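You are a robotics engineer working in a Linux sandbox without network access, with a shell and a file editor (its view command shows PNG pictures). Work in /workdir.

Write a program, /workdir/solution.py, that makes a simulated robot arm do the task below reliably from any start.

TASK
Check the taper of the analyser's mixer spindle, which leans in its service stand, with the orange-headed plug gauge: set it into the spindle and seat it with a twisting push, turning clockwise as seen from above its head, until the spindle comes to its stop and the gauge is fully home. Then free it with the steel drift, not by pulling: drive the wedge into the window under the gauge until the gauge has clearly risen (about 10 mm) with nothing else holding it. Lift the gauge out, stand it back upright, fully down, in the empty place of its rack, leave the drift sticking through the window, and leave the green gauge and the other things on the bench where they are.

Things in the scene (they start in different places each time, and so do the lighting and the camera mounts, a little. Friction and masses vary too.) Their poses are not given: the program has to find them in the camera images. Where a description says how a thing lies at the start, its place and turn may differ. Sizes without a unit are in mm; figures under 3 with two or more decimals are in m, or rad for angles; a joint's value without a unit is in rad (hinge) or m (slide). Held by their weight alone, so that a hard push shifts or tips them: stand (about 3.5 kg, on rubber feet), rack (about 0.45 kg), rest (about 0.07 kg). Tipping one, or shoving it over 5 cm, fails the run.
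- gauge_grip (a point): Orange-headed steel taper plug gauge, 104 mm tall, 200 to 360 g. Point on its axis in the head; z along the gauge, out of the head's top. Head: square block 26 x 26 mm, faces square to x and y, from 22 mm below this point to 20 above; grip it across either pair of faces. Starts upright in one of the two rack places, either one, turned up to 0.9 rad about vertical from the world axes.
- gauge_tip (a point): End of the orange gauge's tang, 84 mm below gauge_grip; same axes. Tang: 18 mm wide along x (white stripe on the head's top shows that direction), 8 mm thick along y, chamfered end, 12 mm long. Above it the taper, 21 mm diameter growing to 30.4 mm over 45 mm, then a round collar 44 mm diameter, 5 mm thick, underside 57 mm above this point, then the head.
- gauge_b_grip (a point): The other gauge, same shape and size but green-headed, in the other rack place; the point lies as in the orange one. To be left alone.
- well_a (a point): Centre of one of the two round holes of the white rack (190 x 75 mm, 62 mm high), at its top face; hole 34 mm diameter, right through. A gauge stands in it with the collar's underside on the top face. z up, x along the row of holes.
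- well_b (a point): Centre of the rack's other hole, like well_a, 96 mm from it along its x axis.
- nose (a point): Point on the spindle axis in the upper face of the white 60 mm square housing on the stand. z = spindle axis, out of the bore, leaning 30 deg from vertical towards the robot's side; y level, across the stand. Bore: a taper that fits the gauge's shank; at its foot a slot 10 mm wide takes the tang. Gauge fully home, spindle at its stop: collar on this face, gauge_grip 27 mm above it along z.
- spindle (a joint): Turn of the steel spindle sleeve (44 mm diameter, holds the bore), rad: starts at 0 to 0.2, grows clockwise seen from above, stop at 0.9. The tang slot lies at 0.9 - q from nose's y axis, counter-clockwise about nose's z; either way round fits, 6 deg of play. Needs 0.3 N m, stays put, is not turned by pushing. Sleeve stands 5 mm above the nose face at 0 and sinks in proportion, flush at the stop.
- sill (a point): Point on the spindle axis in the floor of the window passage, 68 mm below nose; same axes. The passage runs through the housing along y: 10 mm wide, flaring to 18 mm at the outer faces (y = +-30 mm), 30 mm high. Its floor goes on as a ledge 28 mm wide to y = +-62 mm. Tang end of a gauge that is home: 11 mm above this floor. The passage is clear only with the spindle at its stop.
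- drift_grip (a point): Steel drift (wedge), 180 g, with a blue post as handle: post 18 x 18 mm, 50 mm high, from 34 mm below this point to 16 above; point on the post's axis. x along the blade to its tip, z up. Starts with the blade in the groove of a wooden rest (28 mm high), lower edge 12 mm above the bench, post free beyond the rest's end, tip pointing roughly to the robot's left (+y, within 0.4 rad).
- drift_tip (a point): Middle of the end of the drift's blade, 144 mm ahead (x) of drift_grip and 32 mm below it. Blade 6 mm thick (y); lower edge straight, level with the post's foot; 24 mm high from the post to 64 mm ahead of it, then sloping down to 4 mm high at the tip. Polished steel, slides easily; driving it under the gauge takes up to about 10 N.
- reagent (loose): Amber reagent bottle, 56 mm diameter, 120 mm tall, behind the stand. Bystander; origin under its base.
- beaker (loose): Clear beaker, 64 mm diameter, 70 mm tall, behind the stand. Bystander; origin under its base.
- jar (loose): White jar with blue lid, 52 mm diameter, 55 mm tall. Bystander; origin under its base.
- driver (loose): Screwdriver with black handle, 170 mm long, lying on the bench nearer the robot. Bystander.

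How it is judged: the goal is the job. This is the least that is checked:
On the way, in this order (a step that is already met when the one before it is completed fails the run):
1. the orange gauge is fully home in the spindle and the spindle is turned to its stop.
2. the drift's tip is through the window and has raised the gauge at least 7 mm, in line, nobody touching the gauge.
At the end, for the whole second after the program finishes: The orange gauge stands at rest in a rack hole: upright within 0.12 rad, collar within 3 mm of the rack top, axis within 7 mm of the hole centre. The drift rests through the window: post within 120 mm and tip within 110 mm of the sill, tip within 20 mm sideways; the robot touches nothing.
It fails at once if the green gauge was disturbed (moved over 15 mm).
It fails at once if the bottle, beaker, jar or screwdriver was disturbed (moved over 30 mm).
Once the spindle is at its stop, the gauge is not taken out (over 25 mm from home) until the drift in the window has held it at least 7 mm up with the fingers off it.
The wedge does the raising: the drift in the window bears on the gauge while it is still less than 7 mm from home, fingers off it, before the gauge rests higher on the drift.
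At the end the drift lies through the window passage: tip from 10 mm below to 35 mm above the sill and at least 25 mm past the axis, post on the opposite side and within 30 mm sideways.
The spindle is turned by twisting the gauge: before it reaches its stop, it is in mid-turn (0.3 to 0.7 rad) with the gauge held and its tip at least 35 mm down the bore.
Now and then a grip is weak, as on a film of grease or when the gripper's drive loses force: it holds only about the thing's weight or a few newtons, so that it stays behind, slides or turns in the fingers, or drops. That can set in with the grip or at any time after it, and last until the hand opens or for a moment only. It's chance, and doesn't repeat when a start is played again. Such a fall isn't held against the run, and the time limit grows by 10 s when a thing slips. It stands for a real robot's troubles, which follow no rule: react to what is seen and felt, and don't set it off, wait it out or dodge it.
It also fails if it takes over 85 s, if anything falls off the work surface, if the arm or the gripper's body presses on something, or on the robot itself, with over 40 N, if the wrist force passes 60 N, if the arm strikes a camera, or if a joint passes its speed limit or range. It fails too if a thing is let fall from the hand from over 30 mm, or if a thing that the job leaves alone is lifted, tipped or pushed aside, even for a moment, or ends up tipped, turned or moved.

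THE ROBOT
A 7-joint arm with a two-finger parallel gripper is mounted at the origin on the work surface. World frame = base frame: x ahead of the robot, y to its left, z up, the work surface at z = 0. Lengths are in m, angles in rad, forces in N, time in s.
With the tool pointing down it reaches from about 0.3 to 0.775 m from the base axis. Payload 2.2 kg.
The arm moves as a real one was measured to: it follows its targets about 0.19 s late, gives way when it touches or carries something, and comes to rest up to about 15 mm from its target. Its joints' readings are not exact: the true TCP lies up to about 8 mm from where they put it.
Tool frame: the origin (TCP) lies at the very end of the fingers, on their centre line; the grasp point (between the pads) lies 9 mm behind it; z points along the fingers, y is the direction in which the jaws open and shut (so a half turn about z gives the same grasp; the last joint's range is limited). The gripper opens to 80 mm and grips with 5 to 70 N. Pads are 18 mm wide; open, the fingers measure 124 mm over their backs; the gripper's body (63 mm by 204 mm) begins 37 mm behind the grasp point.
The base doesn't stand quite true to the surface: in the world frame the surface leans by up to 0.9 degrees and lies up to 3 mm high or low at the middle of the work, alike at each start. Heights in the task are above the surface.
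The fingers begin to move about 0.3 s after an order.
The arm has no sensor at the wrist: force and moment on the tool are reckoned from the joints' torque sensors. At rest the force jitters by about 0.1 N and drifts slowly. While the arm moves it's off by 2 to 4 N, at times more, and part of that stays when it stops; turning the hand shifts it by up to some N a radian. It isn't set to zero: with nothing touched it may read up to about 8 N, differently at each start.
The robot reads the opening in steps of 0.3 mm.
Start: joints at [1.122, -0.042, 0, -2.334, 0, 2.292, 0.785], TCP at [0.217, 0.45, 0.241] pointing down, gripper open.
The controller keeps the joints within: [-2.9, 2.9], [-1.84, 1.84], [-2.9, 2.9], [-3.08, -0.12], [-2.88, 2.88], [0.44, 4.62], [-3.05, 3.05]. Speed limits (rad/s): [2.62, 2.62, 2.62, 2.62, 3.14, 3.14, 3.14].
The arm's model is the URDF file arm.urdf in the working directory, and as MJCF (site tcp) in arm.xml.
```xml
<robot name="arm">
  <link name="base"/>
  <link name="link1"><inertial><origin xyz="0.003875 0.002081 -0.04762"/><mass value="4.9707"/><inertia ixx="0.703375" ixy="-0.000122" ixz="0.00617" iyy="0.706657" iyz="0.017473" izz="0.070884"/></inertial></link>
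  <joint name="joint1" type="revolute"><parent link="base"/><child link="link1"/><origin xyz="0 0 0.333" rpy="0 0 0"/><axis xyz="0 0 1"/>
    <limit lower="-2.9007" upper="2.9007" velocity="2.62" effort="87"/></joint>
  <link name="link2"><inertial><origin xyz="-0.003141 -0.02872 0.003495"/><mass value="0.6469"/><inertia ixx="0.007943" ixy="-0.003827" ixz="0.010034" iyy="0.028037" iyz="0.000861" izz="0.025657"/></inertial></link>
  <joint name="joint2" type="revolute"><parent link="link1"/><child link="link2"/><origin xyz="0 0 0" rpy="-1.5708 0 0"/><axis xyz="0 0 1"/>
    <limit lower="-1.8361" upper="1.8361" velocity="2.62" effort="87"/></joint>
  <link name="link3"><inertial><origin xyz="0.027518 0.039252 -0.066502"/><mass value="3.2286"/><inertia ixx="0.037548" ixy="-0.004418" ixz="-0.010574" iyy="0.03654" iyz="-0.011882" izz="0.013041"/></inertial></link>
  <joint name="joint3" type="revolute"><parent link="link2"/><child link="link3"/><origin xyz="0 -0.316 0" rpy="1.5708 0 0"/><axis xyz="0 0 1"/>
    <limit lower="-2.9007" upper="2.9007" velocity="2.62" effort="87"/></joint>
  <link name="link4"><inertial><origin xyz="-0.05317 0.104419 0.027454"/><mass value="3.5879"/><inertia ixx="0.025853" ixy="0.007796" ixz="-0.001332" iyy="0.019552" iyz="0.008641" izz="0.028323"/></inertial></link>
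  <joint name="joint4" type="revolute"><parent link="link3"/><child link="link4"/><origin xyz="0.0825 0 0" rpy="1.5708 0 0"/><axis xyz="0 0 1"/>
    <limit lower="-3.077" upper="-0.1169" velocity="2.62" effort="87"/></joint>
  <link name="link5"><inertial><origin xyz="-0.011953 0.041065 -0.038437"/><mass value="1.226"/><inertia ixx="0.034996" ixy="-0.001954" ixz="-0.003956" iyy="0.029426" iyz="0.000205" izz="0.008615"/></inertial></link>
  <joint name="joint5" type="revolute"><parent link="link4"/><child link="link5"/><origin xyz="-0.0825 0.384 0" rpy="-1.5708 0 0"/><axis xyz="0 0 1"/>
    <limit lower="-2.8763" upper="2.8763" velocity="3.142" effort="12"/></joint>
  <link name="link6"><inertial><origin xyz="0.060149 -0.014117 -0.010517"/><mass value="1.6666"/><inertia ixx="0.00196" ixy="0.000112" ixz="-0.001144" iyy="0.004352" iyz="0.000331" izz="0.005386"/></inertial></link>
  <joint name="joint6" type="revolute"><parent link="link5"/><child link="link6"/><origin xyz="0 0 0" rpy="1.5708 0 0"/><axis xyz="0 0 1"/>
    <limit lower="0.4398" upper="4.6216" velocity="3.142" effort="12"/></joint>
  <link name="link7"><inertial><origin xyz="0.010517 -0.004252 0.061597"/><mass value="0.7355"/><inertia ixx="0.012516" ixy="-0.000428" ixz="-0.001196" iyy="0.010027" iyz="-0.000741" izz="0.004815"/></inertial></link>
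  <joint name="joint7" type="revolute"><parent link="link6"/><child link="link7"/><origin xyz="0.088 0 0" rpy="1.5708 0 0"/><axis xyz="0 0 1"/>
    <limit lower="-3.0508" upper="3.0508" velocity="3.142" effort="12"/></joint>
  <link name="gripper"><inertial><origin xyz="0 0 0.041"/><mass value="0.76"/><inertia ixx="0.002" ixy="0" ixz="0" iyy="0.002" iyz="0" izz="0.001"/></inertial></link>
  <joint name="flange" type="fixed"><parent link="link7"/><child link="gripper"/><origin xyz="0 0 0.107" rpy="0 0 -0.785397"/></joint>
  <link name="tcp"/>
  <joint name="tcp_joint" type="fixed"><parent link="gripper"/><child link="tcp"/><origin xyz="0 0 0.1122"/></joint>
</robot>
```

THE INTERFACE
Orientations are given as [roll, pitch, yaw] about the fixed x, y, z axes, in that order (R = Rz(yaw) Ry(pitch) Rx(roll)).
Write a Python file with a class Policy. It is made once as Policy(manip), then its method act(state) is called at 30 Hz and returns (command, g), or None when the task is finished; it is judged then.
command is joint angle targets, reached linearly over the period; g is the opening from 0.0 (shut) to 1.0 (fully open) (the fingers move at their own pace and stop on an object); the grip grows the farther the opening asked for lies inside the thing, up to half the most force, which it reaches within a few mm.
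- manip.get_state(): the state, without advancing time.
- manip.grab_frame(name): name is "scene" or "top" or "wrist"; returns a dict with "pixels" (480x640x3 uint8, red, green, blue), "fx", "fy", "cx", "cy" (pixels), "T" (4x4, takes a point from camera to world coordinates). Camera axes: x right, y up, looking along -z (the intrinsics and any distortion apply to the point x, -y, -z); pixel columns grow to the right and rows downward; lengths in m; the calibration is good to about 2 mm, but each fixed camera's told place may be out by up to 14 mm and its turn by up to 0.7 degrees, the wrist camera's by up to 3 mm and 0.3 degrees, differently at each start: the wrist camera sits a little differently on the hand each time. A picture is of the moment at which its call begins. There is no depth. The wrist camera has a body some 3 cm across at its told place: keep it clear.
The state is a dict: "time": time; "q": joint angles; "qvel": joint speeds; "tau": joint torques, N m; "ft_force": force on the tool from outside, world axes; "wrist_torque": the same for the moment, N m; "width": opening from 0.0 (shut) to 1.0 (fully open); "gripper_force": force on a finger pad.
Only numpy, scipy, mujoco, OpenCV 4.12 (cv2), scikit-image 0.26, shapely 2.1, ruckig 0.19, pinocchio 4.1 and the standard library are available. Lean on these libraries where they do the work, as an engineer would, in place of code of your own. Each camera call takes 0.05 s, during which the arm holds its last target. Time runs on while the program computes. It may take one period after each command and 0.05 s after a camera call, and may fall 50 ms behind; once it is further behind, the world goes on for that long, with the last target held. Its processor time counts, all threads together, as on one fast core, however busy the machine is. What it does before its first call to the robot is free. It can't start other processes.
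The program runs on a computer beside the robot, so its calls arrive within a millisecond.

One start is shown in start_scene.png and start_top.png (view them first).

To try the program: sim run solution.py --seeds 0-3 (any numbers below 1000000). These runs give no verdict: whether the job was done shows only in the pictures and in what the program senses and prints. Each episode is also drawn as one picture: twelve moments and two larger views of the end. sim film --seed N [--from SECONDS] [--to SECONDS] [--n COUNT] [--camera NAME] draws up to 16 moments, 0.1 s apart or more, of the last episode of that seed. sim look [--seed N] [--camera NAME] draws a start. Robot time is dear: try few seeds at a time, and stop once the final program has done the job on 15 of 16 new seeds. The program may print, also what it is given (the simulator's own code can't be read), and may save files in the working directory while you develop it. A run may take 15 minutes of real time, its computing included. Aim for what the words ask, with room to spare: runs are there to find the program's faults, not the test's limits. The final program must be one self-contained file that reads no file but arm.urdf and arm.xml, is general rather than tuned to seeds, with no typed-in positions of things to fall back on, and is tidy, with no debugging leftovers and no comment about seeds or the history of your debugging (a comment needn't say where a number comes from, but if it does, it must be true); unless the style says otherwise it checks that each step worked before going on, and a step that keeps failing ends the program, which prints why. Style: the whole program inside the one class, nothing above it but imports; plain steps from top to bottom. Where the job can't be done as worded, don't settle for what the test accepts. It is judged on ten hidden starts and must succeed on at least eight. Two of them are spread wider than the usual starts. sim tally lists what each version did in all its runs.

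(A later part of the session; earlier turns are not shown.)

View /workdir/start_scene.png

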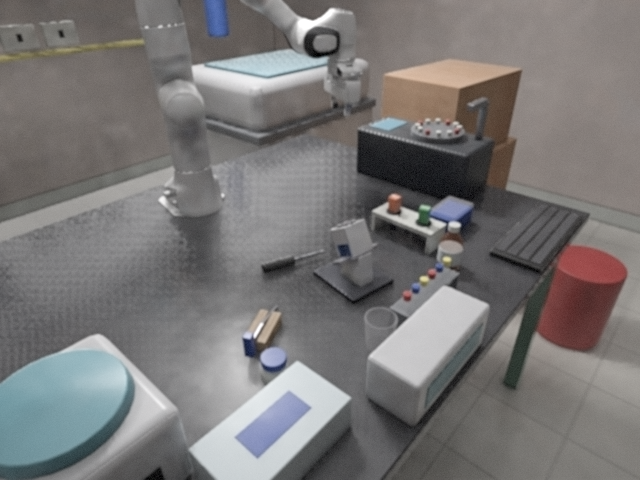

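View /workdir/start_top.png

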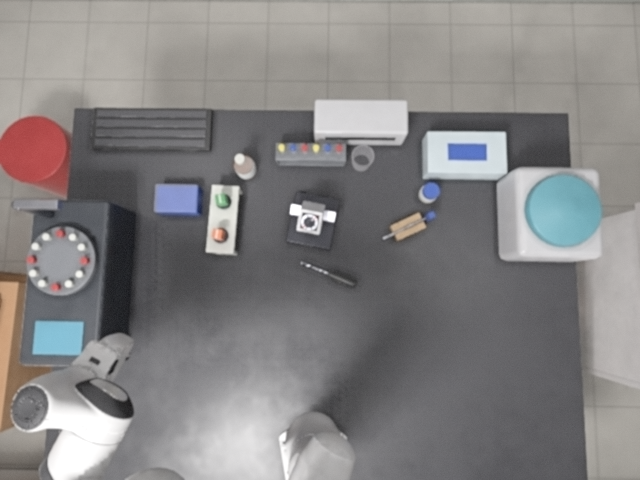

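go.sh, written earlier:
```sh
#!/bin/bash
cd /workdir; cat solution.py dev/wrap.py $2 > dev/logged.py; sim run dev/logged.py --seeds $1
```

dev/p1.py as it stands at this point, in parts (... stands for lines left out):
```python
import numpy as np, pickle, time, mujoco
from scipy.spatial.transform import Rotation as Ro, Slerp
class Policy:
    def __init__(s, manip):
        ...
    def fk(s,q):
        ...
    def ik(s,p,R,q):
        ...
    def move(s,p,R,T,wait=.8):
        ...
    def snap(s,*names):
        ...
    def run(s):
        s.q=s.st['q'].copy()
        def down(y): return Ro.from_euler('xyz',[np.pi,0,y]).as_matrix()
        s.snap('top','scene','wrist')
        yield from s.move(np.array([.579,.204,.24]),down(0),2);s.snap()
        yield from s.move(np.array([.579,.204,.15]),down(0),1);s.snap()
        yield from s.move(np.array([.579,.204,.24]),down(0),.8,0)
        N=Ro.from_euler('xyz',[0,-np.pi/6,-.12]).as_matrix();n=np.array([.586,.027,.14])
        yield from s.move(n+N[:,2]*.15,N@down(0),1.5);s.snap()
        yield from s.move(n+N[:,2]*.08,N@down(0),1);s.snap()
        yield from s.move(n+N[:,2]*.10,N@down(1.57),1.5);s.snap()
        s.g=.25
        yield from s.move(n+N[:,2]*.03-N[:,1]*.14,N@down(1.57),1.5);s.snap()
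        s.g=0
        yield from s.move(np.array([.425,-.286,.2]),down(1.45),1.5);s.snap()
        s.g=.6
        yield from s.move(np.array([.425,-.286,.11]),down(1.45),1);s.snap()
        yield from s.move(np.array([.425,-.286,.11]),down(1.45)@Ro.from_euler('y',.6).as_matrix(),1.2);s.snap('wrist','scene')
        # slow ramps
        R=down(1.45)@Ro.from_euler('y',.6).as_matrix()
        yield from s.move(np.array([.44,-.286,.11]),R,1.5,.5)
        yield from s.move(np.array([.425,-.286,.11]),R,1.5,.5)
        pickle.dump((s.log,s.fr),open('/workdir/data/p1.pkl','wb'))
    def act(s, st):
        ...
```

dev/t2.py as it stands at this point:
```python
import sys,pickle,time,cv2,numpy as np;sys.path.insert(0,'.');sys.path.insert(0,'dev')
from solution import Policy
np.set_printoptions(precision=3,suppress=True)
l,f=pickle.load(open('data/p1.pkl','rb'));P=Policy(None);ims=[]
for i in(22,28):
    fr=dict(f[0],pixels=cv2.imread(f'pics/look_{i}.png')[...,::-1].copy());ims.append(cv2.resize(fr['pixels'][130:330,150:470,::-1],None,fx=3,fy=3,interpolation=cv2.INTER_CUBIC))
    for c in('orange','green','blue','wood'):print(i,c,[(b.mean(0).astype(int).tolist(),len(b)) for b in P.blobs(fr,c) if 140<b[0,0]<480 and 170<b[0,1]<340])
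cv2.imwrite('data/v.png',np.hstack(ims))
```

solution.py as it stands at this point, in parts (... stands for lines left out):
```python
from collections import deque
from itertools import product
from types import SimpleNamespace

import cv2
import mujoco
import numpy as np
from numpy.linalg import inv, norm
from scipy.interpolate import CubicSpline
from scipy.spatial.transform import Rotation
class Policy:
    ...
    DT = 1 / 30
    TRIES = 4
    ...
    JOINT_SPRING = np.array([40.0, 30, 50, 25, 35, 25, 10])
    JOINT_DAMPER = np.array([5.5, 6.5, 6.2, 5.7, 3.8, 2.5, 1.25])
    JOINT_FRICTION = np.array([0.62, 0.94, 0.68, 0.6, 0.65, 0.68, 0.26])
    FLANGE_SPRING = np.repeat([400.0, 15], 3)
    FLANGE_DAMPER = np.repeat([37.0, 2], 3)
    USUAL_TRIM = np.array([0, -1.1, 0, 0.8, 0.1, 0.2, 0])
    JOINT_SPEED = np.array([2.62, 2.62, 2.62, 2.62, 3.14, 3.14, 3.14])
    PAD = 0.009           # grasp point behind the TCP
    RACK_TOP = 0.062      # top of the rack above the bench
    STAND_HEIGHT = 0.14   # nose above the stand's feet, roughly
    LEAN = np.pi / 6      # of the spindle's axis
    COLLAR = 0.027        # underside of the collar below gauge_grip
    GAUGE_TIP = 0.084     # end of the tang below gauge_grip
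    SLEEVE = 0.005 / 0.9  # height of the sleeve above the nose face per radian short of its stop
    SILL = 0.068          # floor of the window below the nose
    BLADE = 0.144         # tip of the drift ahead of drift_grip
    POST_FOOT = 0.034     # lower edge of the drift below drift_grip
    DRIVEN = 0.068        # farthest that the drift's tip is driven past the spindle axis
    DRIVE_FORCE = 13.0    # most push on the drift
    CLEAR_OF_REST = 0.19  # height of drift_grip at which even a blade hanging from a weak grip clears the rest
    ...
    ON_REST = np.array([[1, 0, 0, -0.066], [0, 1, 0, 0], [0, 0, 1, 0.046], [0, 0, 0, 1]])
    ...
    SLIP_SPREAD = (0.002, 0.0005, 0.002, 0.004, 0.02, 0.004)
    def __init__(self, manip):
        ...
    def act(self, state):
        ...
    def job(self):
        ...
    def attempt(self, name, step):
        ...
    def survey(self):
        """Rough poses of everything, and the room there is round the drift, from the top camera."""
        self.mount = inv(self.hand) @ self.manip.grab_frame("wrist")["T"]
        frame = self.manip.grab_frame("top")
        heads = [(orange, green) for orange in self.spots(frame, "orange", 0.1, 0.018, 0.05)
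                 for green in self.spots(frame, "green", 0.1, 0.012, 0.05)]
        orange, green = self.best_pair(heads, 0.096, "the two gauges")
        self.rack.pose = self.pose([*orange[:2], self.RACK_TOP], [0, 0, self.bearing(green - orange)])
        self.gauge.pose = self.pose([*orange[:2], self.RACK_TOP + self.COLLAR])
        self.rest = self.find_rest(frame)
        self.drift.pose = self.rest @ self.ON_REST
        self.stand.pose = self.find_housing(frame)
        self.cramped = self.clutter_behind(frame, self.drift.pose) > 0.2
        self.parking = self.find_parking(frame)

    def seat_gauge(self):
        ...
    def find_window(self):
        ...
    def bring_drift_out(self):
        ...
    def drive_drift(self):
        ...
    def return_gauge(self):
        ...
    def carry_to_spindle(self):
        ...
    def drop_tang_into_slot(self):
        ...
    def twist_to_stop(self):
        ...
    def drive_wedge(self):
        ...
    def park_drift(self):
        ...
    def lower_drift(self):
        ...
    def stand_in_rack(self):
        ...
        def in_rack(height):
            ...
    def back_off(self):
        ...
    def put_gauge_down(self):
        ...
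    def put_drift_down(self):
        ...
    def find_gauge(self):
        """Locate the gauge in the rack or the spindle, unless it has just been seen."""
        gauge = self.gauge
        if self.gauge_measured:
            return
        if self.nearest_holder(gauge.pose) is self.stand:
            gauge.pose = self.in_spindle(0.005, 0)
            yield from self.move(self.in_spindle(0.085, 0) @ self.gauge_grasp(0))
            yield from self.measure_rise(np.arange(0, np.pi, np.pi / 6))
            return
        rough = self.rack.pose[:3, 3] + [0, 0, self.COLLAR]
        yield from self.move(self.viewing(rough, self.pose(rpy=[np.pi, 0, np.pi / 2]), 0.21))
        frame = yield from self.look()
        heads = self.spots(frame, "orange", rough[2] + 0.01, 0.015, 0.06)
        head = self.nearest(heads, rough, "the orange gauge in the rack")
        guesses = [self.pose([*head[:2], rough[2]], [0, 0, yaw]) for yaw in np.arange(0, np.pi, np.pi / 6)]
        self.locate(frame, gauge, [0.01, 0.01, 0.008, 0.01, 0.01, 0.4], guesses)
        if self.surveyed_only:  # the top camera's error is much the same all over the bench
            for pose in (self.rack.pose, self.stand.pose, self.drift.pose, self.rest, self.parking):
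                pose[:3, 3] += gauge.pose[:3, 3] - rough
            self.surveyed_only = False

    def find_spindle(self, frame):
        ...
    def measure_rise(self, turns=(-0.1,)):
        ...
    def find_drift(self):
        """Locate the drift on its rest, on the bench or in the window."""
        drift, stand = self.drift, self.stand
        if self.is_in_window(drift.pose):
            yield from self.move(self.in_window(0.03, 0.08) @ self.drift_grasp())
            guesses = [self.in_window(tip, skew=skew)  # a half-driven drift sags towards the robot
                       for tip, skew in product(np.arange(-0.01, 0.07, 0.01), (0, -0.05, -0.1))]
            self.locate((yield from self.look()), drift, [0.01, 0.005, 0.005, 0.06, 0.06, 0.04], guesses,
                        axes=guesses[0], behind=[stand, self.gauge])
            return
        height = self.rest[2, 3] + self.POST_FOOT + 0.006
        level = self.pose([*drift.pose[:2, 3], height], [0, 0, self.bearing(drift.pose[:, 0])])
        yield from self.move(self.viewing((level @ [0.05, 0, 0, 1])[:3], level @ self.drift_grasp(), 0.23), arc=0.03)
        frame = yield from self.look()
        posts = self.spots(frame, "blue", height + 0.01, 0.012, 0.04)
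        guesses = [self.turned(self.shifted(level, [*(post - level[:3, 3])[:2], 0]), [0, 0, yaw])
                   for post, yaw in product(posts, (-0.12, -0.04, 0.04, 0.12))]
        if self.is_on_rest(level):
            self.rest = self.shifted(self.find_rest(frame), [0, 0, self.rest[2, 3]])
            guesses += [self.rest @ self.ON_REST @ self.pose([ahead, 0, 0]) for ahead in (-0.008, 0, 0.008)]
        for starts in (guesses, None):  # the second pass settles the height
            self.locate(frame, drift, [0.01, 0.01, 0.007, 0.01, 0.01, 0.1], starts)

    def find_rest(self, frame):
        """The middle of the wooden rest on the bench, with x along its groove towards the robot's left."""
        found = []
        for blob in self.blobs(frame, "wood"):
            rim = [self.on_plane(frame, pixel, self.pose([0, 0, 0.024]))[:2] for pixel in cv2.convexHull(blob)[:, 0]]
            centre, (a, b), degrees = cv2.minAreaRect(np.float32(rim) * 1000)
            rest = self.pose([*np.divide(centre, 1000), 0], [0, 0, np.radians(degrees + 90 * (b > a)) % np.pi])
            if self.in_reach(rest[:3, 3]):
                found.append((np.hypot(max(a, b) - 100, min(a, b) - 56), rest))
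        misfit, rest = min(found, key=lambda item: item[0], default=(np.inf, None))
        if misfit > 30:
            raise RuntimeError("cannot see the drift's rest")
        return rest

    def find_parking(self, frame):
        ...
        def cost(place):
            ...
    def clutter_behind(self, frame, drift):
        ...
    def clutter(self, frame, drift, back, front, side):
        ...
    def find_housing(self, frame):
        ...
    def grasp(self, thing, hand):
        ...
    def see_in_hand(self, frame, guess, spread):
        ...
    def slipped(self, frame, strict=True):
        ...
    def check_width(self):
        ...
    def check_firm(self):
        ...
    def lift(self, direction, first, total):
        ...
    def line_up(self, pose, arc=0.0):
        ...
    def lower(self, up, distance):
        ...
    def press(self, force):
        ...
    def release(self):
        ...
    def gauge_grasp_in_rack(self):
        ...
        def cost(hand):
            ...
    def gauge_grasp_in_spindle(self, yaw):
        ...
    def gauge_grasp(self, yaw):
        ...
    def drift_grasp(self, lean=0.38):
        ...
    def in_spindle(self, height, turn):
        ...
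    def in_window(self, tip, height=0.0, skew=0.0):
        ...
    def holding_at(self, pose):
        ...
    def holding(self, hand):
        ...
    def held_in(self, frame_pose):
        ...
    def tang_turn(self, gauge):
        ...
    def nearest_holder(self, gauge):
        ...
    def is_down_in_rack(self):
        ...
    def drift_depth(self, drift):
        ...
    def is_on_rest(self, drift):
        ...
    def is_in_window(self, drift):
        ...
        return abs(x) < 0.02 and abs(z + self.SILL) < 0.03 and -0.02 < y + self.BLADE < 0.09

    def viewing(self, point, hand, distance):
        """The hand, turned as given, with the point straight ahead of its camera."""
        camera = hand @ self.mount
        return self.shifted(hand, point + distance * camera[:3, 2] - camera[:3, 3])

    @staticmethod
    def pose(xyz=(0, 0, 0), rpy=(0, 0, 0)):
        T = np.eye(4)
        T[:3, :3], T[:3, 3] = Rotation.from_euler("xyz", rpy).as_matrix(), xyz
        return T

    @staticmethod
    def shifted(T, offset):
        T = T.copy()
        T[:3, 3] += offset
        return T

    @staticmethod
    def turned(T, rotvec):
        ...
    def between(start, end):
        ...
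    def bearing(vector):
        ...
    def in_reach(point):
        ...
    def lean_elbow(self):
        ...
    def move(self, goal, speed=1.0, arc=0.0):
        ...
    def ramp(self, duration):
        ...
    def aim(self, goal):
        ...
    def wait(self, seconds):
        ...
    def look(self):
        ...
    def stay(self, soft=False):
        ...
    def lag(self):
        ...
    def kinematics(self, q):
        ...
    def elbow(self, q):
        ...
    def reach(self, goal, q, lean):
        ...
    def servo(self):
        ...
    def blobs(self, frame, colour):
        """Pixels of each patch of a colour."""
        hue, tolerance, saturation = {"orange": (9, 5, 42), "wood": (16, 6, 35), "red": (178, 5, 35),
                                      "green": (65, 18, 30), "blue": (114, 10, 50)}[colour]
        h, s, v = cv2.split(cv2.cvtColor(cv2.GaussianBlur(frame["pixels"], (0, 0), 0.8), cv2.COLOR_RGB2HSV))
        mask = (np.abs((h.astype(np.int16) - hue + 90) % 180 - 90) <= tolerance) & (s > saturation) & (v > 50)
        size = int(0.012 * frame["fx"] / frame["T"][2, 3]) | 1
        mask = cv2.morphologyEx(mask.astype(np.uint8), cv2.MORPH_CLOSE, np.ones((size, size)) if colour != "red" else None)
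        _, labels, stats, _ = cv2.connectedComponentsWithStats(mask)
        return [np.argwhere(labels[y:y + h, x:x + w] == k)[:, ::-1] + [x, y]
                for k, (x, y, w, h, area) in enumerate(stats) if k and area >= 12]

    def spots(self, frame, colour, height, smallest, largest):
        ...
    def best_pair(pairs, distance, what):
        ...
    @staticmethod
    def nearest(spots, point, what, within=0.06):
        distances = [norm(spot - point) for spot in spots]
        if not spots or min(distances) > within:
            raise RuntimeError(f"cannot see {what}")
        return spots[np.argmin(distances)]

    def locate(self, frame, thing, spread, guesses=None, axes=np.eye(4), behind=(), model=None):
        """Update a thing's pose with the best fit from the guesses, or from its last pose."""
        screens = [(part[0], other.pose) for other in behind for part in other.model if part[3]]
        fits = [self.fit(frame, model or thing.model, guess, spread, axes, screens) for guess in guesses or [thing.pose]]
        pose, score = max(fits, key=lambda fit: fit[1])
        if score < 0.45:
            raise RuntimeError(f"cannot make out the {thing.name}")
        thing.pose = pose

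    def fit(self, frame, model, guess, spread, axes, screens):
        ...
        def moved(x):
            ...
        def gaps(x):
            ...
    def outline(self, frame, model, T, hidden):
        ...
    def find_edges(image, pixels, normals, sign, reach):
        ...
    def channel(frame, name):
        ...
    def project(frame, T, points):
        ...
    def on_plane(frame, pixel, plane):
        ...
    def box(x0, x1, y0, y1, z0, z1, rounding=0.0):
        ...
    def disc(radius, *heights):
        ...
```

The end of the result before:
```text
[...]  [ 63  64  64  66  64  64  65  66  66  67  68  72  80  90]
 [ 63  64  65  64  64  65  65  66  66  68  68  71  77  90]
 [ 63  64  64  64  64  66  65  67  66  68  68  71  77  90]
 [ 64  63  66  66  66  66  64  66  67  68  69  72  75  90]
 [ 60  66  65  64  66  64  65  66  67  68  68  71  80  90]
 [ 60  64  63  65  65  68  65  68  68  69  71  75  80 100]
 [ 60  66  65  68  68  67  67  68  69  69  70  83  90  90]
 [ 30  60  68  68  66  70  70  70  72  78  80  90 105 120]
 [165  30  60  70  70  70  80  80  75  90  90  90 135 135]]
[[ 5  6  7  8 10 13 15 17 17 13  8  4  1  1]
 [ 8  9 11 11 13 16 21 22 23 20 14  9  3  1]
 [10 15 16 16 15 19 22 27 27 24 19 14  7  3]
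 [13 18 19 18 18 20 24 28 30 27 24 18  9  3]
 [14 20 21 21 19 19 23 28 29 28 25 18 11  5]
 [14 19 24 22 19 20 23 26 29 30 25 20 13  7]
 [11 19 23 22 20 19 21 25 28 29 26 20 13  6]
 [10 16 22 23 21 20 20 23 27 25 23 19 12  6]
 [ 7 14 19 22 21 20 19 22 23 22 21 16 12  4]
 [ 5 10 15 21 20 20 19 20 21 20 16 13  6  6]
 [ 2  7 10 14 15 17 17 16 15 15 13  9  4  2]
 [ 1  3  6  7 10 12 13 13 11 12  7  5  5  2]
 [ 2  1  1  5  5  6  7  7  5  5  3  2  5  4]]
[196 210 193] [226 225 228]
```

```bash
cd /workdir && python3 - <<'EOF'
s=open('solution.py').read()
def rep(a,b,n=1):
    global s
    assert s.count(a)==n,(a,s.count(a))
    s=s.replace(a,b)
rep('''        heads = [(orange, green) for orange in self.spots(frame, "orange", 0.1, 0.018, 0.05)
                 for green in self.spots(frame, "green", 0.1, 0.012, 0.05)]
        orange, green = self.best_pair(heads, 0.096, "the two gauges")
''','''        orange, green = self.find_heads(frame)
''')
rep('''    def find_rest(self, frame):
''','''    def find_heads(self, frame):
        """The orange and the green head, a rack's pitch apart. Glare can make the green one pale."""
        oranges = self.spots(frame, "orange", 0.1, 0.018, 0.05)
        for shade in ("green", "pale green"):
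            pairs = product(oranges, self.spots(frame, shade, 0.1, 0.012, 0.05))
            misfit, pair = min(((abs(norm(a - b) - 0.096), (a, b)) for a, b in pairs),
                               key=lambda item: item[0], default=(np.inf, None))
            if misfit < 0.03:
                return pair
        raise RuntimeError("cannot see the two gauges")

    def find_rest(self, frame):
''')
rep('''"green": (65, 18, 30), "blue"''','''"green": (65, 18, 30), "pale green": (65, 18, 14), "blue"''')
a=s.index('    @staticmethod\n    def best_pair'); b=s.index('    def locate(')
s=s[:a]+s[b:]
rep('''        head = self.nearest(heads, rough, "the orange gauge in the rack")
''','''        head = min(heads, key=lambda spot: norm(spot - rough), default=None)
        if head is None or norm(head - rough) > 0.06:
            raise RuntimeError("cannot see the orange gauge in the rack")
''')
open('solution.py','w').write(s)
EOF
python3 dev/sv.py | head -6; python3 - <<'EOF'
import pickle,cv2,numpy as np
from solution import Policy
l,f=pickle.load(open('/workdir/data/p1.pkl','rb'));P=Policy(None)
im=cv2.imread('data/tops/657.png');fr=dict(f[0],pixels=im[...,::-1].copy());print(P.find_heads(fr))
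EOF
for s in 689 672; do dev/go.sh $s 2>&1 | cut -c1-150; done
```

```text
100
[649.5     0.519  -0.337   1.562   0.35    0.51    0.253   0.598   0.028   0.009   0.253]
[600.      0.342  -0.503   0.641   0.      0.338   0.138   0.558  -0.024  -0.15    0.138]
[699.      0.672  -0.195   2.411   1.      0.702   0.417   0.649   0.076   0.3     0.429]
[  7.   71.  155.5  59.   24.  106.5  13.   58.  123. ] [ 11.  113.5 223.   69.   79.5 178.   18.   81.  231. ]
[  9.  89. 183. 111.  98. 143.  14.  64. 160.] [ 12. 138. 222. 113. 146. 239.  20.  89. 222.]
(array([0.55164025, 0.20331225, 0.1       ]), array([0.64696   , 0.21950854, 0.1       ]))
seed 689: ran (58.26 s, 0.24 s of it while the program computed)
  peaks (forces smoothed over 0.04 s; joint_speed as a share of its limit): {'wrist_N': 14.35, 'joint_speed': 0.62}
  printed:
    3.4 #2 gauge [617.2 240.7  86.7] [-0.6 -0.3  1.2] sc 0.96
    4.3 #3 gauge [616.8 241.5  87.9] [-0.6 -0.4  0.9] sc 0.88
    6.6 #5   hand gauge px 0.6 sc 0.87 f 35
    9.7 #6   hand gauge px 4.4 sc 0.92 f 35
    9.7 #6 stand [598.7  38.7 143.5] [ -1.5 -30.2  -2.2] sc 0.93
    9.7 #6 stand [598.6  38.7 143.5] [ -1.7 -30.2  -2. ] sc 0.93
    10.6 #7   hand gauge px 5.3 sc 0.96 f 35
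    16.5 #8 stand [598.6  38.4 143.6] [ -1.7 -30.2  -2.1] sc 0.83
    16.5 #8 gauge [584.8  39.4 167.7] [-30.7  -1.9  80.9] sc 0.92
       RISE [ 0.4 -0.5  0.8] [-0.2 -0.5 -7.1]
    19.3 #9 stand [597.3  37.3 141.8] [ -1.9 -29.9  -2. ] sc 0.95
    22.9 #10 drift [ 499.3 -449.9   50.9] [-0.2  0.1 58. ] sc 0.91
    22.9 #10 drift [ 499.4 -449.8   51.4] [-0.4  0.2 58.1] sc 0.91
    23.9 #11 drift [ 501.6 -448.2   54.7] [-0.4  0.3 58.1] sc 0.88
    26.1 #13   hand drift px 0.3 sc 0.76 f 35
    28.6 #14   hand drift px 1.5 sc 0.62 f 35
    34.0 #15 drift [ 371.  -375.9   40.2] [ 0.2  0.4 90.1] sc 0.88
    34.0 #15 drift [ 371.  -375.7   41.2] [ 0.4  0.7 90.1] sc 0.91
    35.0 #16 drift [ 371.6 -374.8   42.7] [ 0.5  0.6 90. ] sc 0.9
    37.1 #18   hand drift px 0.2 sc 0.89 f 35
    39.8 #19   hand drift px 2.9 sc 0.77 f 35
    47.3 #20 stand [599.   38.9 143.7] [ -1.9 -29.9  -2. ] sc 0.84
    47.3 #20 gauge [578.7  40.9 173.3] [-32.8  -0.9  83.9] sc 0.89
       RISE [-1.5  0.4  8.9] [ 0.7 -2.8 -4. ]
    The drift holds the gauge 8.8 mm up.
    48.0 #21 gauge [578.9  40.1 172.4] [-32.8  -1.1  84.5] sc 0.91
    50.3 #23   hand gauge px 0.9 sc 0.88 f 35
    52.6 #24   hand gauge px 1.3 sc 0.93 f 35
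    52.6 #24 rack [617.2 240.4  63.5] [  -0.    -0.  -162.1] sc 0.94
    53.5 #25   hand gauge px 1.1 sc 0.91 f 35
    56.9 #26 gauge [617.  239.5  88. ] [-0.7  0.7 89.6] sc 0.9
    Done: gauge seated, freed with the drift and back in its rack.
    saved fc07 weak []
seed 689 drawn, picture: /workdir/pics/film_73_689.png
1 run
seed 672: ran (48.24 s, 0.28 s of it while the program computed)
  peaks (forces smoothed over 0.04 s; joint_speed as a share of its limit): {'wrist_N': 14.23, 'joint_speed': 0.62}
  printed:
    4.0 #2 gauge [689.7 169.3  86.9] [-0.3  0.  -2.4] sc 0.95
    5.0 #3 gauge [688.8 170.   88.6] [-0.4 -0.2 -1.9] sc 0.85
    7.2 #5   hand gauge px 0.7 sc 0.93 f 35
    11.3 #6   hand gauge px 2.6 sc 0.94 f 35
    11.3 #6 stand [592.6  41.3 141.4] [ -1.7 -30.1   8.7] sc 0.96
    11.3 #6 stand [592.5  41.3 141.5] [ -1.9 -30.1   8.9] sc 0.97
    12.3 #7   hand gauge px 2.2 sc 0.92 f 35
    18.6 #8 stand [595.6  44.6 143.8] [ -1.9 -30.1   8.9] sc 0.92
    18.6 #8 gauge [582.2  43.2 167.3] [-30.8  -1.4  91.5] sc 0.9
       RISE [ 0.5 -0.6  0.1] [-0.6 -0.8 -7.1]
    21.3 #9 stand [592.8  38.1 139.8] [ -2.  -29.8   8.9] sc 0.95
    22.9 #10 drift [ 426.5 -263.8   49.4] [-0.3  0.1 76.2] sc 0.97
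    22.9 #10 drift [ 426.6 -263.8   49.8] [-0.5  0.2 76.3] sc 0.97
    23.9 #11 drift [ 425.9 -262.6   49.1] [-0.4  0.3 76.2] sc 0.89
    26.2 #13   hand drift px 2.9 sc 0.87 f 35
    28.6 #14   hand drift px 0.8 sc 0.74 f 35
    36.1 #15 stand [593.4  41.4 142.4] [ -1.9 -29.8   8.6] sc 0.81
    36.1 #15 gauge [573.3  39.5 171.7] [-32.   -2.5  91.6] sc 0.87
       RISE [-1.8  0.1  8.5] [ 0.6 -2.3 -7.4]
    The drift holds the gauge 8.5 mm up.
    36.6 #16 gauge [573.4  39.8 170.8] [-32.1  -2.6  92. ] sc 0.9
    38.9 #18   hand gauge px 0.4 sc 0.92 f 35
    42.4 #19   hand gauge px 0.5 sc 0.90 f 35
    42.4 #19 rack [689.3 168.6  64. ] [  0.    0.1 173.4] sc 0.99
    43.3 #20   hand gauge px 0.7 sc 0.88 f 35
    46.9 #21 gauge [690.4 168.3  89.4] [-0.7  0.8 90.5] sc 0.9
    Done: gauge seated, freed with the drift and back in its rack.
    saved a437 weak []
seed 672 drawn, picture: /workdir/pics/film_74_672.png
1 run
```

```bash
cd /workdir && python3 - <<'EOF'
s=open('solution.py').read()
def rep(a,b,n=1):
    global s
    assert s.count(a)==n,(a,s.count(a))
    s=s.replace(a,b)
rep('from itertools import product\n','from contextlib import suppress\nfrom itertools import product\n')
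rep('''            self.rest = self.shifted(self.find_rest(frame), [0, 0, self.rest[2, 3]])
''','''            with suppress(RuntimeError):  # the post alone will do
                self.rest = self.shifted(self.find_rest(frame), [0, 0, self.rest[2, 3]])
''')
open('solution.py','w').write(s)
import re
for n in set(re.findall(r'def (\w+)',s))|set(re.findall(r'^    ([A-Z_]+) =',s,re.M)):
    if len(re.findall(r'\b'+n+r'\b',s))<2: print('unused',n)
EOF
awk 'length>124{print FNR": "length}' solution.py; sim tally | tail -9; sed -n 1,215p solution.py
```

```text
unused act
unused __init__
version 22, solution.py: 6 runs, on seeds 300-305; peak wrist force 40 N, highest fall 0 mm, largest shift of a thing to be left alone 5 mm
version 23, dev/logged.py: 1 runs, on seeds 301; peak wrist force 15 N, highest fall 0 mm, largest shift of a thing to be left alone 0 mm
version 24, dev/logged.py: 2 runs, on seeds 29,37; peak wrist force 16 N, highest fall 0 mm, largest shift of a thing to be left alone 0 mm
version 25, solution.py: 8 runs, on seeds 400-407; peak wrist force 18 N, highest fall 0 mm, largest shift of a thing to be left alone 0 mm
version 26, dev/logged.py: 1 runs, on seeds 406; peak wrist force 16 N, highest fall 0 mm, largest shift of a thing to be left alone 0 mm
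version 27, solution.py: 8 runs, on seeds 500-507; peak wrist force 16 N, highest fall 0 mm, largest shift of a thing to be left alone 1 mm
version 28, dev/logged.py: 1 runs, on seeds 504; peak wrist force 4 N, highest fall 0 mm, largest shift of a thing to be left alone 0 mm
version 29, dev/logged.py: 2 runs, on seeds 672,689; peak wrist force 14 N, highest fall 0 mm, largest shift of a thing to be left alone 0 mm
The program as it stands hasn't run.
from collections import deque
from contextlib import suppress
from itertools import product
from types import SimpleNamespace

import cv2
import mujoco
import numpy as np
from numpy.linalg import inv, norm
from scipy.interpolate import CubicSpline
from scipy.spatial.transform import Rotation


class Policy:
    """Seats the orange gauge in the spindle, frees it with the drift and puts it back in its rack.

    Poses are 4x4 matrices in the world frame. Steps are generators that yield once per control
    period and raise RuntimeError when a check fails.
    """

    DT = 1 / 30
    TRIES = 4

    # The arm acts like springs and dampers at the joints and at the flange, with dry friction.
    JOINT_SPRING = np.array([40.0, 30, 50, 25, 35, 25, 10])
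    JOINT_DAMPER = np.array([5.5, 6.5, 6.2, 5.7, 3.8, 2.5, 1.25])
    JOINT_FRICTION = np.array([0.62, 0.94, 0.68, 0.6, 0.65, 0.68, 0.26])
    FLANGE_SPRING = np.repeat([400.0, 15], 3)
    FLANGE_DAMPER = np.repeat([37.0, 2], 3)
    USUAL_TRIM = np.array([0, -1.1, 0, 0.8, 0.1, 0.2, 0])
    JOINT_SPEED = np.array([2.62, 2.62, 2.62, 2.62, 3.14, 3.14, 3.14])

    PAD = 0.009           # grasp point behind the TCP
    RACK_TOP = 0.062      # top of the rack above the bench
    STAND_HEIGHT = 0.14   # nose above the stand's feet, roughly
    LEAN = np.pi / 6      # of the spindle's axis
    COLLAR = 0.027        # underside of the collar below gauge_grip
    GAUGE_TIP = 0.084     # end of the tang below gauge_grip
    SLEEVE = 0.005 / 0.9  # height of the sleeve above the nose face per radian short of its stop
    SILL = 0.068          # floor of the window below the nose
    BLADE = 0.144         # tip of the drift ahead of drift_grip
    POST_FOOT = 0.034     # lower edge of the drift below drift_grip
    DRIVEN = 0.068        # farthest that the drift's tip is driven past the spindle axis
    DRIVE_FORCE = 13.0    # most push on the drift
    CLEAR_OF_REST = 0.19  # height of drift_grip at which even a blade hanging from a weak grip clears the rest
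    # The drift in the frame of its rest.
    ON_REST = np.array([[1, 0, 0, -0.066], [0, 1, 0, 0], [0, 0, 1, 0.046], [0, 0, 0, 1]])
    # How far a held thing may have moved along and about the tool's axes.
    SLIP_SPREAD = (0.002, 0.0005, 0.002, 0.004, 0.02, 0.004)

    def __init__(self, manip):
        self.manip = manip
        self.arm = mujoco.MjModel.from_xml_path("arm.xml")
        self.arm_data = mujoco.MjData(self.arm)
        self.limits = self.arm.jnt_range.T + [[0.08], [-0.08]]

        # A model is a list of convex parts, nearest first: corners, image channel, whether that
        # channel is higher (1) or lower (-1) inside or may be either (0), and whether the part hides later ones.
        # doubt is how far the camera may misplace the thing between the fingers.
        box, disc = self.box, self.disc
        slope = np.array([(x, y, z) for x, z in ((64, -10), (144, -30)) for y in (-3, 3)]) / 1000
        self.gauge = SimpleNamespace(name="gauge", width=0.026, weight=2.7, doubt=0.0025, model=[
            (box(-12.5, 12.5, -2.5, 2.5, 20, 20), "orange", -1, False),
            (box(-13, 13, -13, 13, -22, 20, 1.5), "orange", 1, True),
            (disc(22, -27, -22), "grey", 0, True)])
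        self.drift = SimpleNamespace(name="drift", width=0.018, weight=1.8, doubt=0.005, model=[
            (box(-9, 9, -9, 9, -34, 16, 1.5), "blue", 1, True),
            (box(9, 64, -3, 3, -10, -10), "grey", 0, False),
            (slope, "grey", 0, False)])
        self.stand = SimpleNamespace(name="stand", model=[
            (box(-30, 30, -30, 30, 0, 0), "grey", 1, False),
            (box(-23, 23, -23, 23, 0, 0), "grey", -1, False),
            (box(-30, 30, -30, 30, -68, 0), None, 0, True),
            (box(-14, 14, -62, 62, -68, -68), "grey", 0, False)])
        self.rack = SimpleNamespace(name="rack", model=[
            (box(-47, 143, -37.5, 37.5, 0, 0), "grey", 1, False),
            (disc(17, 0), "grey", -1, False)])
        self.finger = box(-9, 9, 0, 15, -40, 0)

        self.surveyed_only = True    # all poses are still those from the top camera
        self.gauge_measured = False  # the gauge was measured in the spindle and not touched since
        self.slot = 0.8              # the tang slot from the nose's y axis, counter-clockwise; mid-range until seen
        self.held = None             # the thing between the fingers
        self.grip = None             # the hand in its frame, as the grasp was planned
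        self.in_hand = None          # its pose in the tool frame, as measured
        self.first_seen = None       # how the slip check saw it, relative to that pose, when it was gripped
        self.jaw_offset = 0.0        # middle of the jaws along tool y, as the wrist camera sees it
        self.ticks_empty = 0         # periods for which the pads have felt nothing
        self.opening = 0.75
        self.soft = False            # give way to contact instead of correcting errors
        self.push = np.zeros(3)      # force to exert at the TCP
        self.trim = self.USUAL_TRIM  # joint torques that cancel the arm's standing error
        self.steps = self.job()

    def act(self, state):
        self.state = state
        self.hand = self.kinematics(state["q"])[0]
        self.ticks_empty = self.ticks_empty + 1 if state["gripper_force"] < 0.1 else 0
        try:
            next(self.steps)
        except StopIteration:
            return None
        except RuntimeError as why:
            print(f"Stopped: {why}")
            return None
        return self.servo(), self.opening

    # ---------------------------------------------------------------- the job

    def job(self):
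        self.stay()
        self.survey()
        yield from self.lean_elbow()
        yield from self.attempt("seat the gauge", self.seat_gauge)
        yield from self.attempt("find the window", self.find_window)
        if self.cramped:
            yield from self.attempt("bring the drift into the open", self.bring_drift_out)
        yield from self.attempt("drive the drift", self.drive_drift)
        yield from self.attempt("put the gauge back", self.return_gauge)
        print("Done: gauge seated, freed with the drift and back in its rack.")

    def attempt(self, name, step):
        """Run a step; after a failure put down what is held, draw back and start the step afresh."""
        for tries in range(self.TRIES):
            try:
                if tries:
                    yield from self.back_off()
                yield from step()
                return
            except RuntimeError as why:
                print(f"Trying to {name}: {why}.")
        raise RuntimeError(f"could not {name} in {self.TRIES} tries")

    def survey(self):
        """Rough poses of everything, and the room there is round the drift, from the top camera."""
        self.mount = inv(self.hand) @ self.manip.grab_frame("wrist")["T"]
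        frame = self.manip.grab_frame("top")
        orange, green = self.find_heads(frame)
        self.rack.pose = self.pose([*orange[:2], self.RACK_TOP], [0, 0, self.bearing(green - orange)])
        self.gauge.pose = self.pose([*orange[:2], self.RACK_TOP + self.COLLAR])
        self.rest = self.find_rest(frame)
        self.drift.pose = self.rest @ self.ON_REST
        self.stand.pose = self.find_housing(frame)
        self.cramped = self.clutter_behind(frame, self.drift.pose) > 0.2
        self.parking = self.find_parking(frame)

    def seat_gauge(self):
        gauge = self.gauge
        yield from self.find_gauge()
        if self.nearest_holder(gauge.pose) is self.stand:
            yield from self.grasp(gauge, self.gauge_grasp_in_spindle(0.5))
        else:
            yield from self.grasp(gauge, self.gauge_grasp_in_rack())
            yield from self.lift(self.rack.pose[:3, 2], 0.02, 0.14)
            yield from self.carry_to_spindle()
        yield from self.drop_tang_into_slot()
        stop_felt = yield from self.twist_to_stop()
        yield from self.release()
        yield from self.move(self.goal @ self.pose([0, 0, -0.065]))
        rise = yield from self.measure_rise(turns=(-0.1, 0.3, 0.7))
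        if rise > 0.003:
            raise RuntimeError(f"the gauge stands {1000 * rise:.0f} mm short of home")
        # At the stop, the play of its slot leaves the tang about 0.1 rad past the nose's y axis.
        if self.tang_turn(gauge.pose) > (-0.04 if stop_felt else -0.1):
            raise RuntimeError("the spindle is short of its stop")

    def find_window(self):
        """Measure the stand with the hand turned as it will be for the drift, so that the arm's errors cancel."""
        yield from self.move(self.viewing(self.stand.pose[:3, 3], self.in_window(0) @ self.drift_grasp(), 0.21))
        self.locate((yield from self.look()), self.stand, [0.005, 0.005, 0.005, 0.01, 0.01, 0.02], behind=[self.gauge])

    def bring_drift_out(self):
        """With no room behind the drift for the hand to lean back, lean forward and move it to the parking place."""
        drift = self.drift
        if self.is_on_rest(drift.pose):
            yield from self.find_drift()
            yield from self.grasp(drift, drift.pose @ self.drift_grasp(-0.15))
            yield from self.lift([0, 0, 1], 0.014, self.CLEAR_OF_REST - drift.pose[2, 3])
            yield from self.park_drift()
            yield from self.move(self.goal @ self.pose([0, 0, -0.05]))

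    def drive_drift(self):
        drift, stand = self.drift, self.stand
        yield from self.find_drift()
        yield from self.grasp(drift, drift.pose @ self.drift_grasp())
        if self.is_in_window(drift.pose):
            self.soft = True
            yield from self.move(self.holding_at(self.in_window(self.drift_depth(drift.pose))), speed=0.6)
        else:
            yield from self.lift([0, 0, 1], 0.014, self.CLEAR_OF_REST - drift.pose[2, 3])
            yield from self.line_up(self.in_window(-0.08, 0.02), arc=0.03)
            yield from self.move(self.holding_at(self.in_window(-0.045, 0.005)))
            yield from self.move(self.holding_at(self.in_window(-0.015, 0.001)), speed=0.6)
        fully_in = yield from self.drive_wedge()
        yield from self.release()
        yield from self.move(self.shifted(self.goal, 0.1 * stand.pose[:3, 2]))
        yield from self.move(self.in_spindle(0.075, 0) @ self.gauge_grasp(0))
        rise = yield from self.measure_rise()
        if rise < (0.007 if fully_in else 0.0085):
            raise RuntimeError(f"the gauge has risen by only {1000 * rise:.1f} mm")
        print(f"The drift holds the gauge {1000 * rise:.1f} mm up.")

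    def return_gauge(self):
        gauge = self.gauge
        yield from self.find_gauge()
        if self.nearest_holder(gauge.pose) is self.stand:
            yield from self.grasp(gauge, self.gauge_grasp_in_spindle(np.pi / 2))
            yield from self.lift(self.stand.pose[:3, 2], 0.018, 0.07)
            yield from self.stand_in_rack()
        elif not self.is_down_in_rack():
            yield from self.grasp(gauge, self.gauge_grasp_in_rack())
            yield from self.lift(self.rack.pose[:3, 2], 0.02, 0.07)
            yield from self.stand_in_rack()
        else:
            return
```

```bash
cd /workdir && sim run solution.py --seeds 800-807 | grep -v "peaks"
```

```text
seed 800: ran (59.83 s, 0.38 s of it while the program computed)
  printed:
    The drift slipped in the fingers.
    Trying to drive the drift: the grip on the drift does not hold.
    The drift holds the gauge 8.4 mm up.
    Done: gauge seated, freed with the drift and back in its rack.
seed 801: ran (44.84 s, 0.51 s of it while the program computed)
  printed:
    The drift holds the gauge 9.0 mm up.
    Done: gauge seated, freed with the drift and back in its rack.
seed 802: ran (56.07 s, 0.42 s of it while the program computed)
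  printed:
    The drift holds the gauge 9.0 mm up.
    Done: gauge seated, freed with the drift and back in its rack.
seed 803: ran (49.01 s, 0.21 s of it while the program computed)
  printed:
    The drift holds the gauge 8.7 mm up.
    Done: gauge seated, freed with the drift and back in its rack.
seed 804: ran (48.43 s, 0.07 s of it while the program computed)
  printed:
    The drift holds the gauge 8.7 mm up.
    Done: gauge seated, freed with the drift and back in its rack.
seed 805: ran (53.28 s, 0.21 s of it while the program computed)
  printed:
    The drift holds the gauge 8.2 mm up.
    Trying to put the gauge back: the grip on the gauge is weak.
    Done: gauge seated, freed with the drift and back in its rack.
seed 806: ran (55.38 s, 0.16 s of it while the program computed)
  printed:
    The drift holds the gauge 8.3 mm up.
    Done: gauge seated, freed with the drift and back in its rack.
seed 807: ran (58.6 s, 0.28 s of it while the program computed)
  printed:
    The drift holds the gauge 8.4 mm up.
    Done: gauge seated, freed with the drift and back in its rack.
seed 800 drawn, picture: /workdir/pics/film_82_800.png
seed 801 drawn, picture: /workdir/pics/film_82_801.png
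seed 802 drawn, picture: /workdir/pics/film_82_802.png
seed 803 drawn, picture: /workdir/pics/film_82_803.png
seed 804 drawn, picture: /workdir/pics/film_82_804.png
seed 805 drawn, picture: /workdir/pics/film_82_805.png
seed 806 drawn, picture: /workdir/pics/film_82_806.png
seed 807 drawn, picture: /workdir/pics/film_82_807.png
8 run
```

```bash
cd /workdir && sim run solution.py --seeds 808-815 | grep -v "peaks"; sim tally | tail -2; python3 - <<'EOF'
import cv2,glob,numpy as np
ims=[]
for s in range(800,816):
    im=cv2.imread(sorted(glob.glob(f'pics/film_*_{s}.png'))[-1])[675:]
    w=cv2.resize(im[:,:600],(240,180),interpolation=cv2.INTER_AREA);t=cv2.resize(im[130:330,720:1100],None,fx=1.25,fy=1.25,interpolation=cv2.INTER_CUBIC)
    x=np.zeros((250,715,3),np.uint8);x[:180,:240]=w;x[:,240:]=t;ims.append(cv2.putText(x,str(s),(10,225),0,1,(0,255,255),2))
ims+= [ims[0]*0]*2
cv2.imwrite('data/v.png',np.vstack([np.hstack(ims[i:i+3]) for i in range(0,18,3)]))
EOF
```

View /workdir/data/v.png

```text
seed 808: ran (43.34 s, 0.28 s of it while the program computed)
  printed:
    The drift holds the gauge 9.6 mm up.
    Done: gauge seated, freed with the drift and back in its rack.
seed 809: ran (57.89 s, 0.54 s of it while the program computed)
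  printed:
    The drift holds the gauge 8.2 mm up.
    Done: gauge seated, freed with the drift and back in its rack.
seed 810: ran (45.11 s, 0.17 s of it while the program computed)
  printed:
    The drift holds the gauge 8.3 mm up.
    Done: gauge seated, freed with the drift and back in its rack.
seed 811: ran (56.68 s, 0.37 s of it while the program computed)
  printed:
    The drift holds the gauge 8.5 mm up.
    Done: gauge seated, freed with the drift and back in its rack.
seed 812: ran (70.98 s, 0.26 s of it while the program computed)
  printed:
    Trying to bring the drift into the open: the grip on the drift is weak.
    Trying to drive the drift: the grip on the drift is weak.
    The drift holds the gauge 8.9 mm up.
    Done: gauge seated, freed with the drift and back in its rack.
seed 813: ran (60.08 s, 0.95 s of it while the program computed)
  printed:
    The drift holds the gauge 8.4 mm up.
    The gauge slipped in the fingers.
    Done: gauge seated, freed with the drift and back in its rack.
seed 814: ran (44.7 s, 0.17 s of it while the program computed)
  printed:
    The drift holds the gauge 9.5 mm up.
    Done: gauge seated, freed with the drift and back in its rack.
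seed 815: ran (47.28 s, 0.21 s of it while the program computed)
  printed:
    The drift holds the gauge 8.2 mm up.
    Done: gauge seated, freed with the drift and back in its rack.
seed 808 drawn, picture: /workdir/pics/film_90_808.png
seed 809 drawn, picture: /workdir/pics/film_90_809.png
seed 810 drawn, picture: /workdir/pics/film_90_810.png
seed 811 drawn, picture: /workdir/pics/film_90_811.png
seed 812 drawn, picture: /workdir/pics/film_90_812.png
seed 813 drawn, picture: /workdir/pics/film_90_813.png
seed 814 drawn, picture: /workdir/pics/film_90_814.png
seed 815 drawn, picture: /workdir/pics/film_90_815.png
8 run
version 29, dev/logged.py: 2 runs, on seeds 672,689; peak wrist force 14 N, highest fall 0 mm, largest shift of a thing to be left alone 0 mm
version 30, solution.py as it stands: 16 runs, on seeds 800-815; peak wrist force 18 N, highest fall 0 mm, largest shift of a thing to be left alone 1 mm
```

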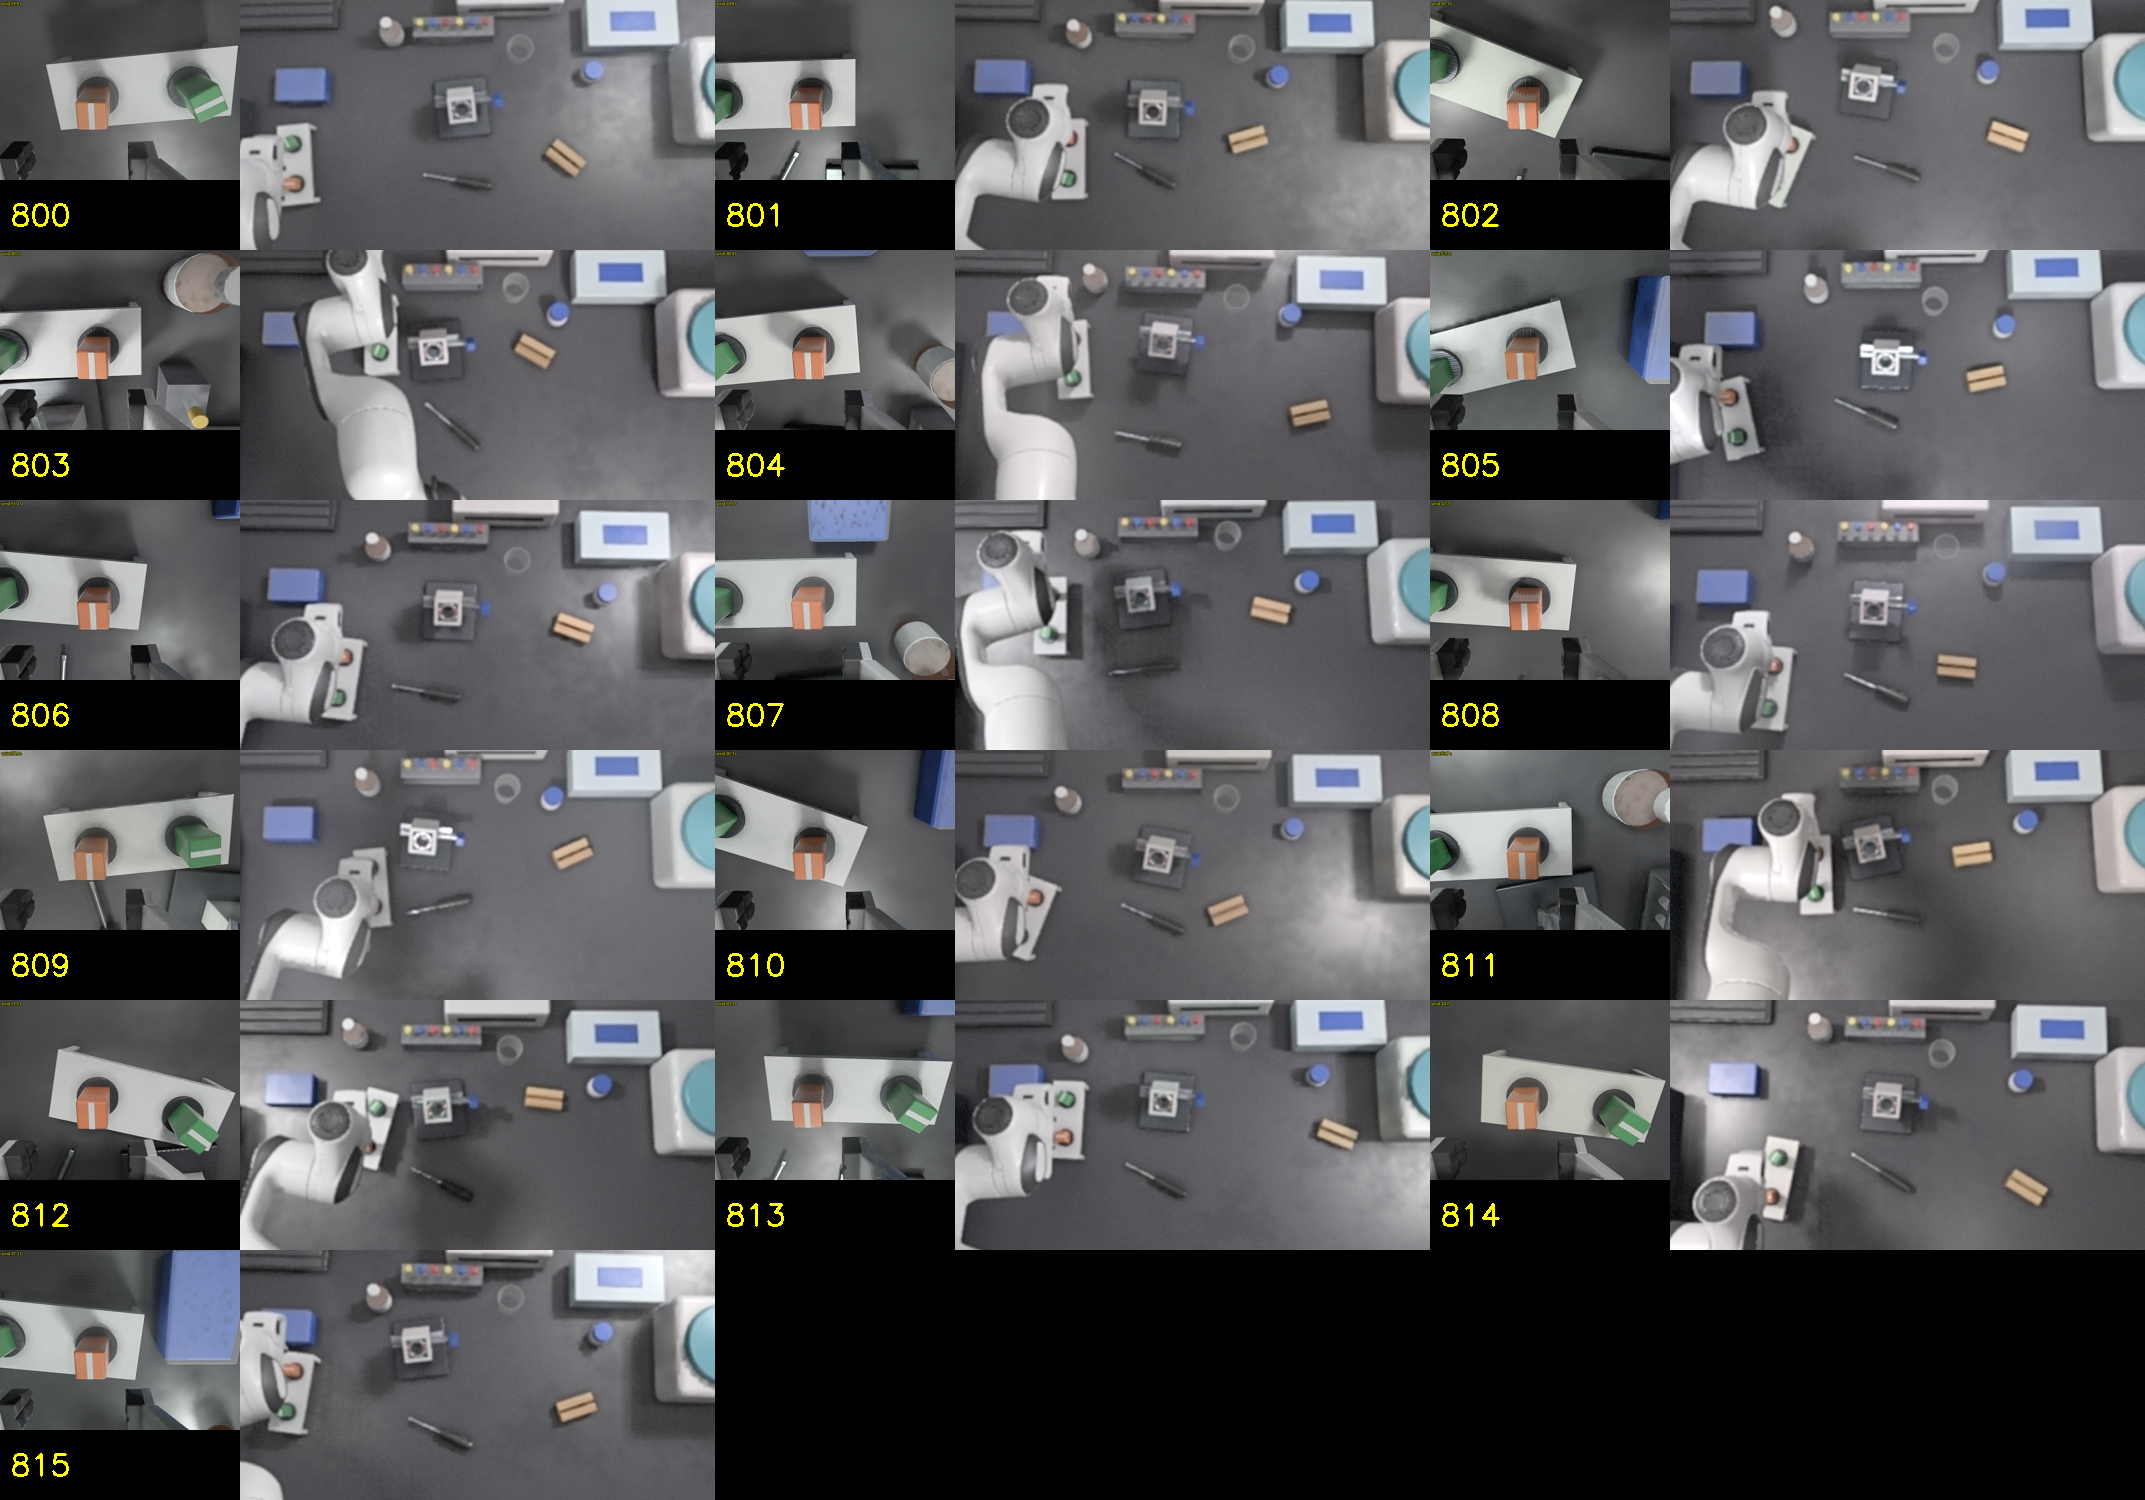

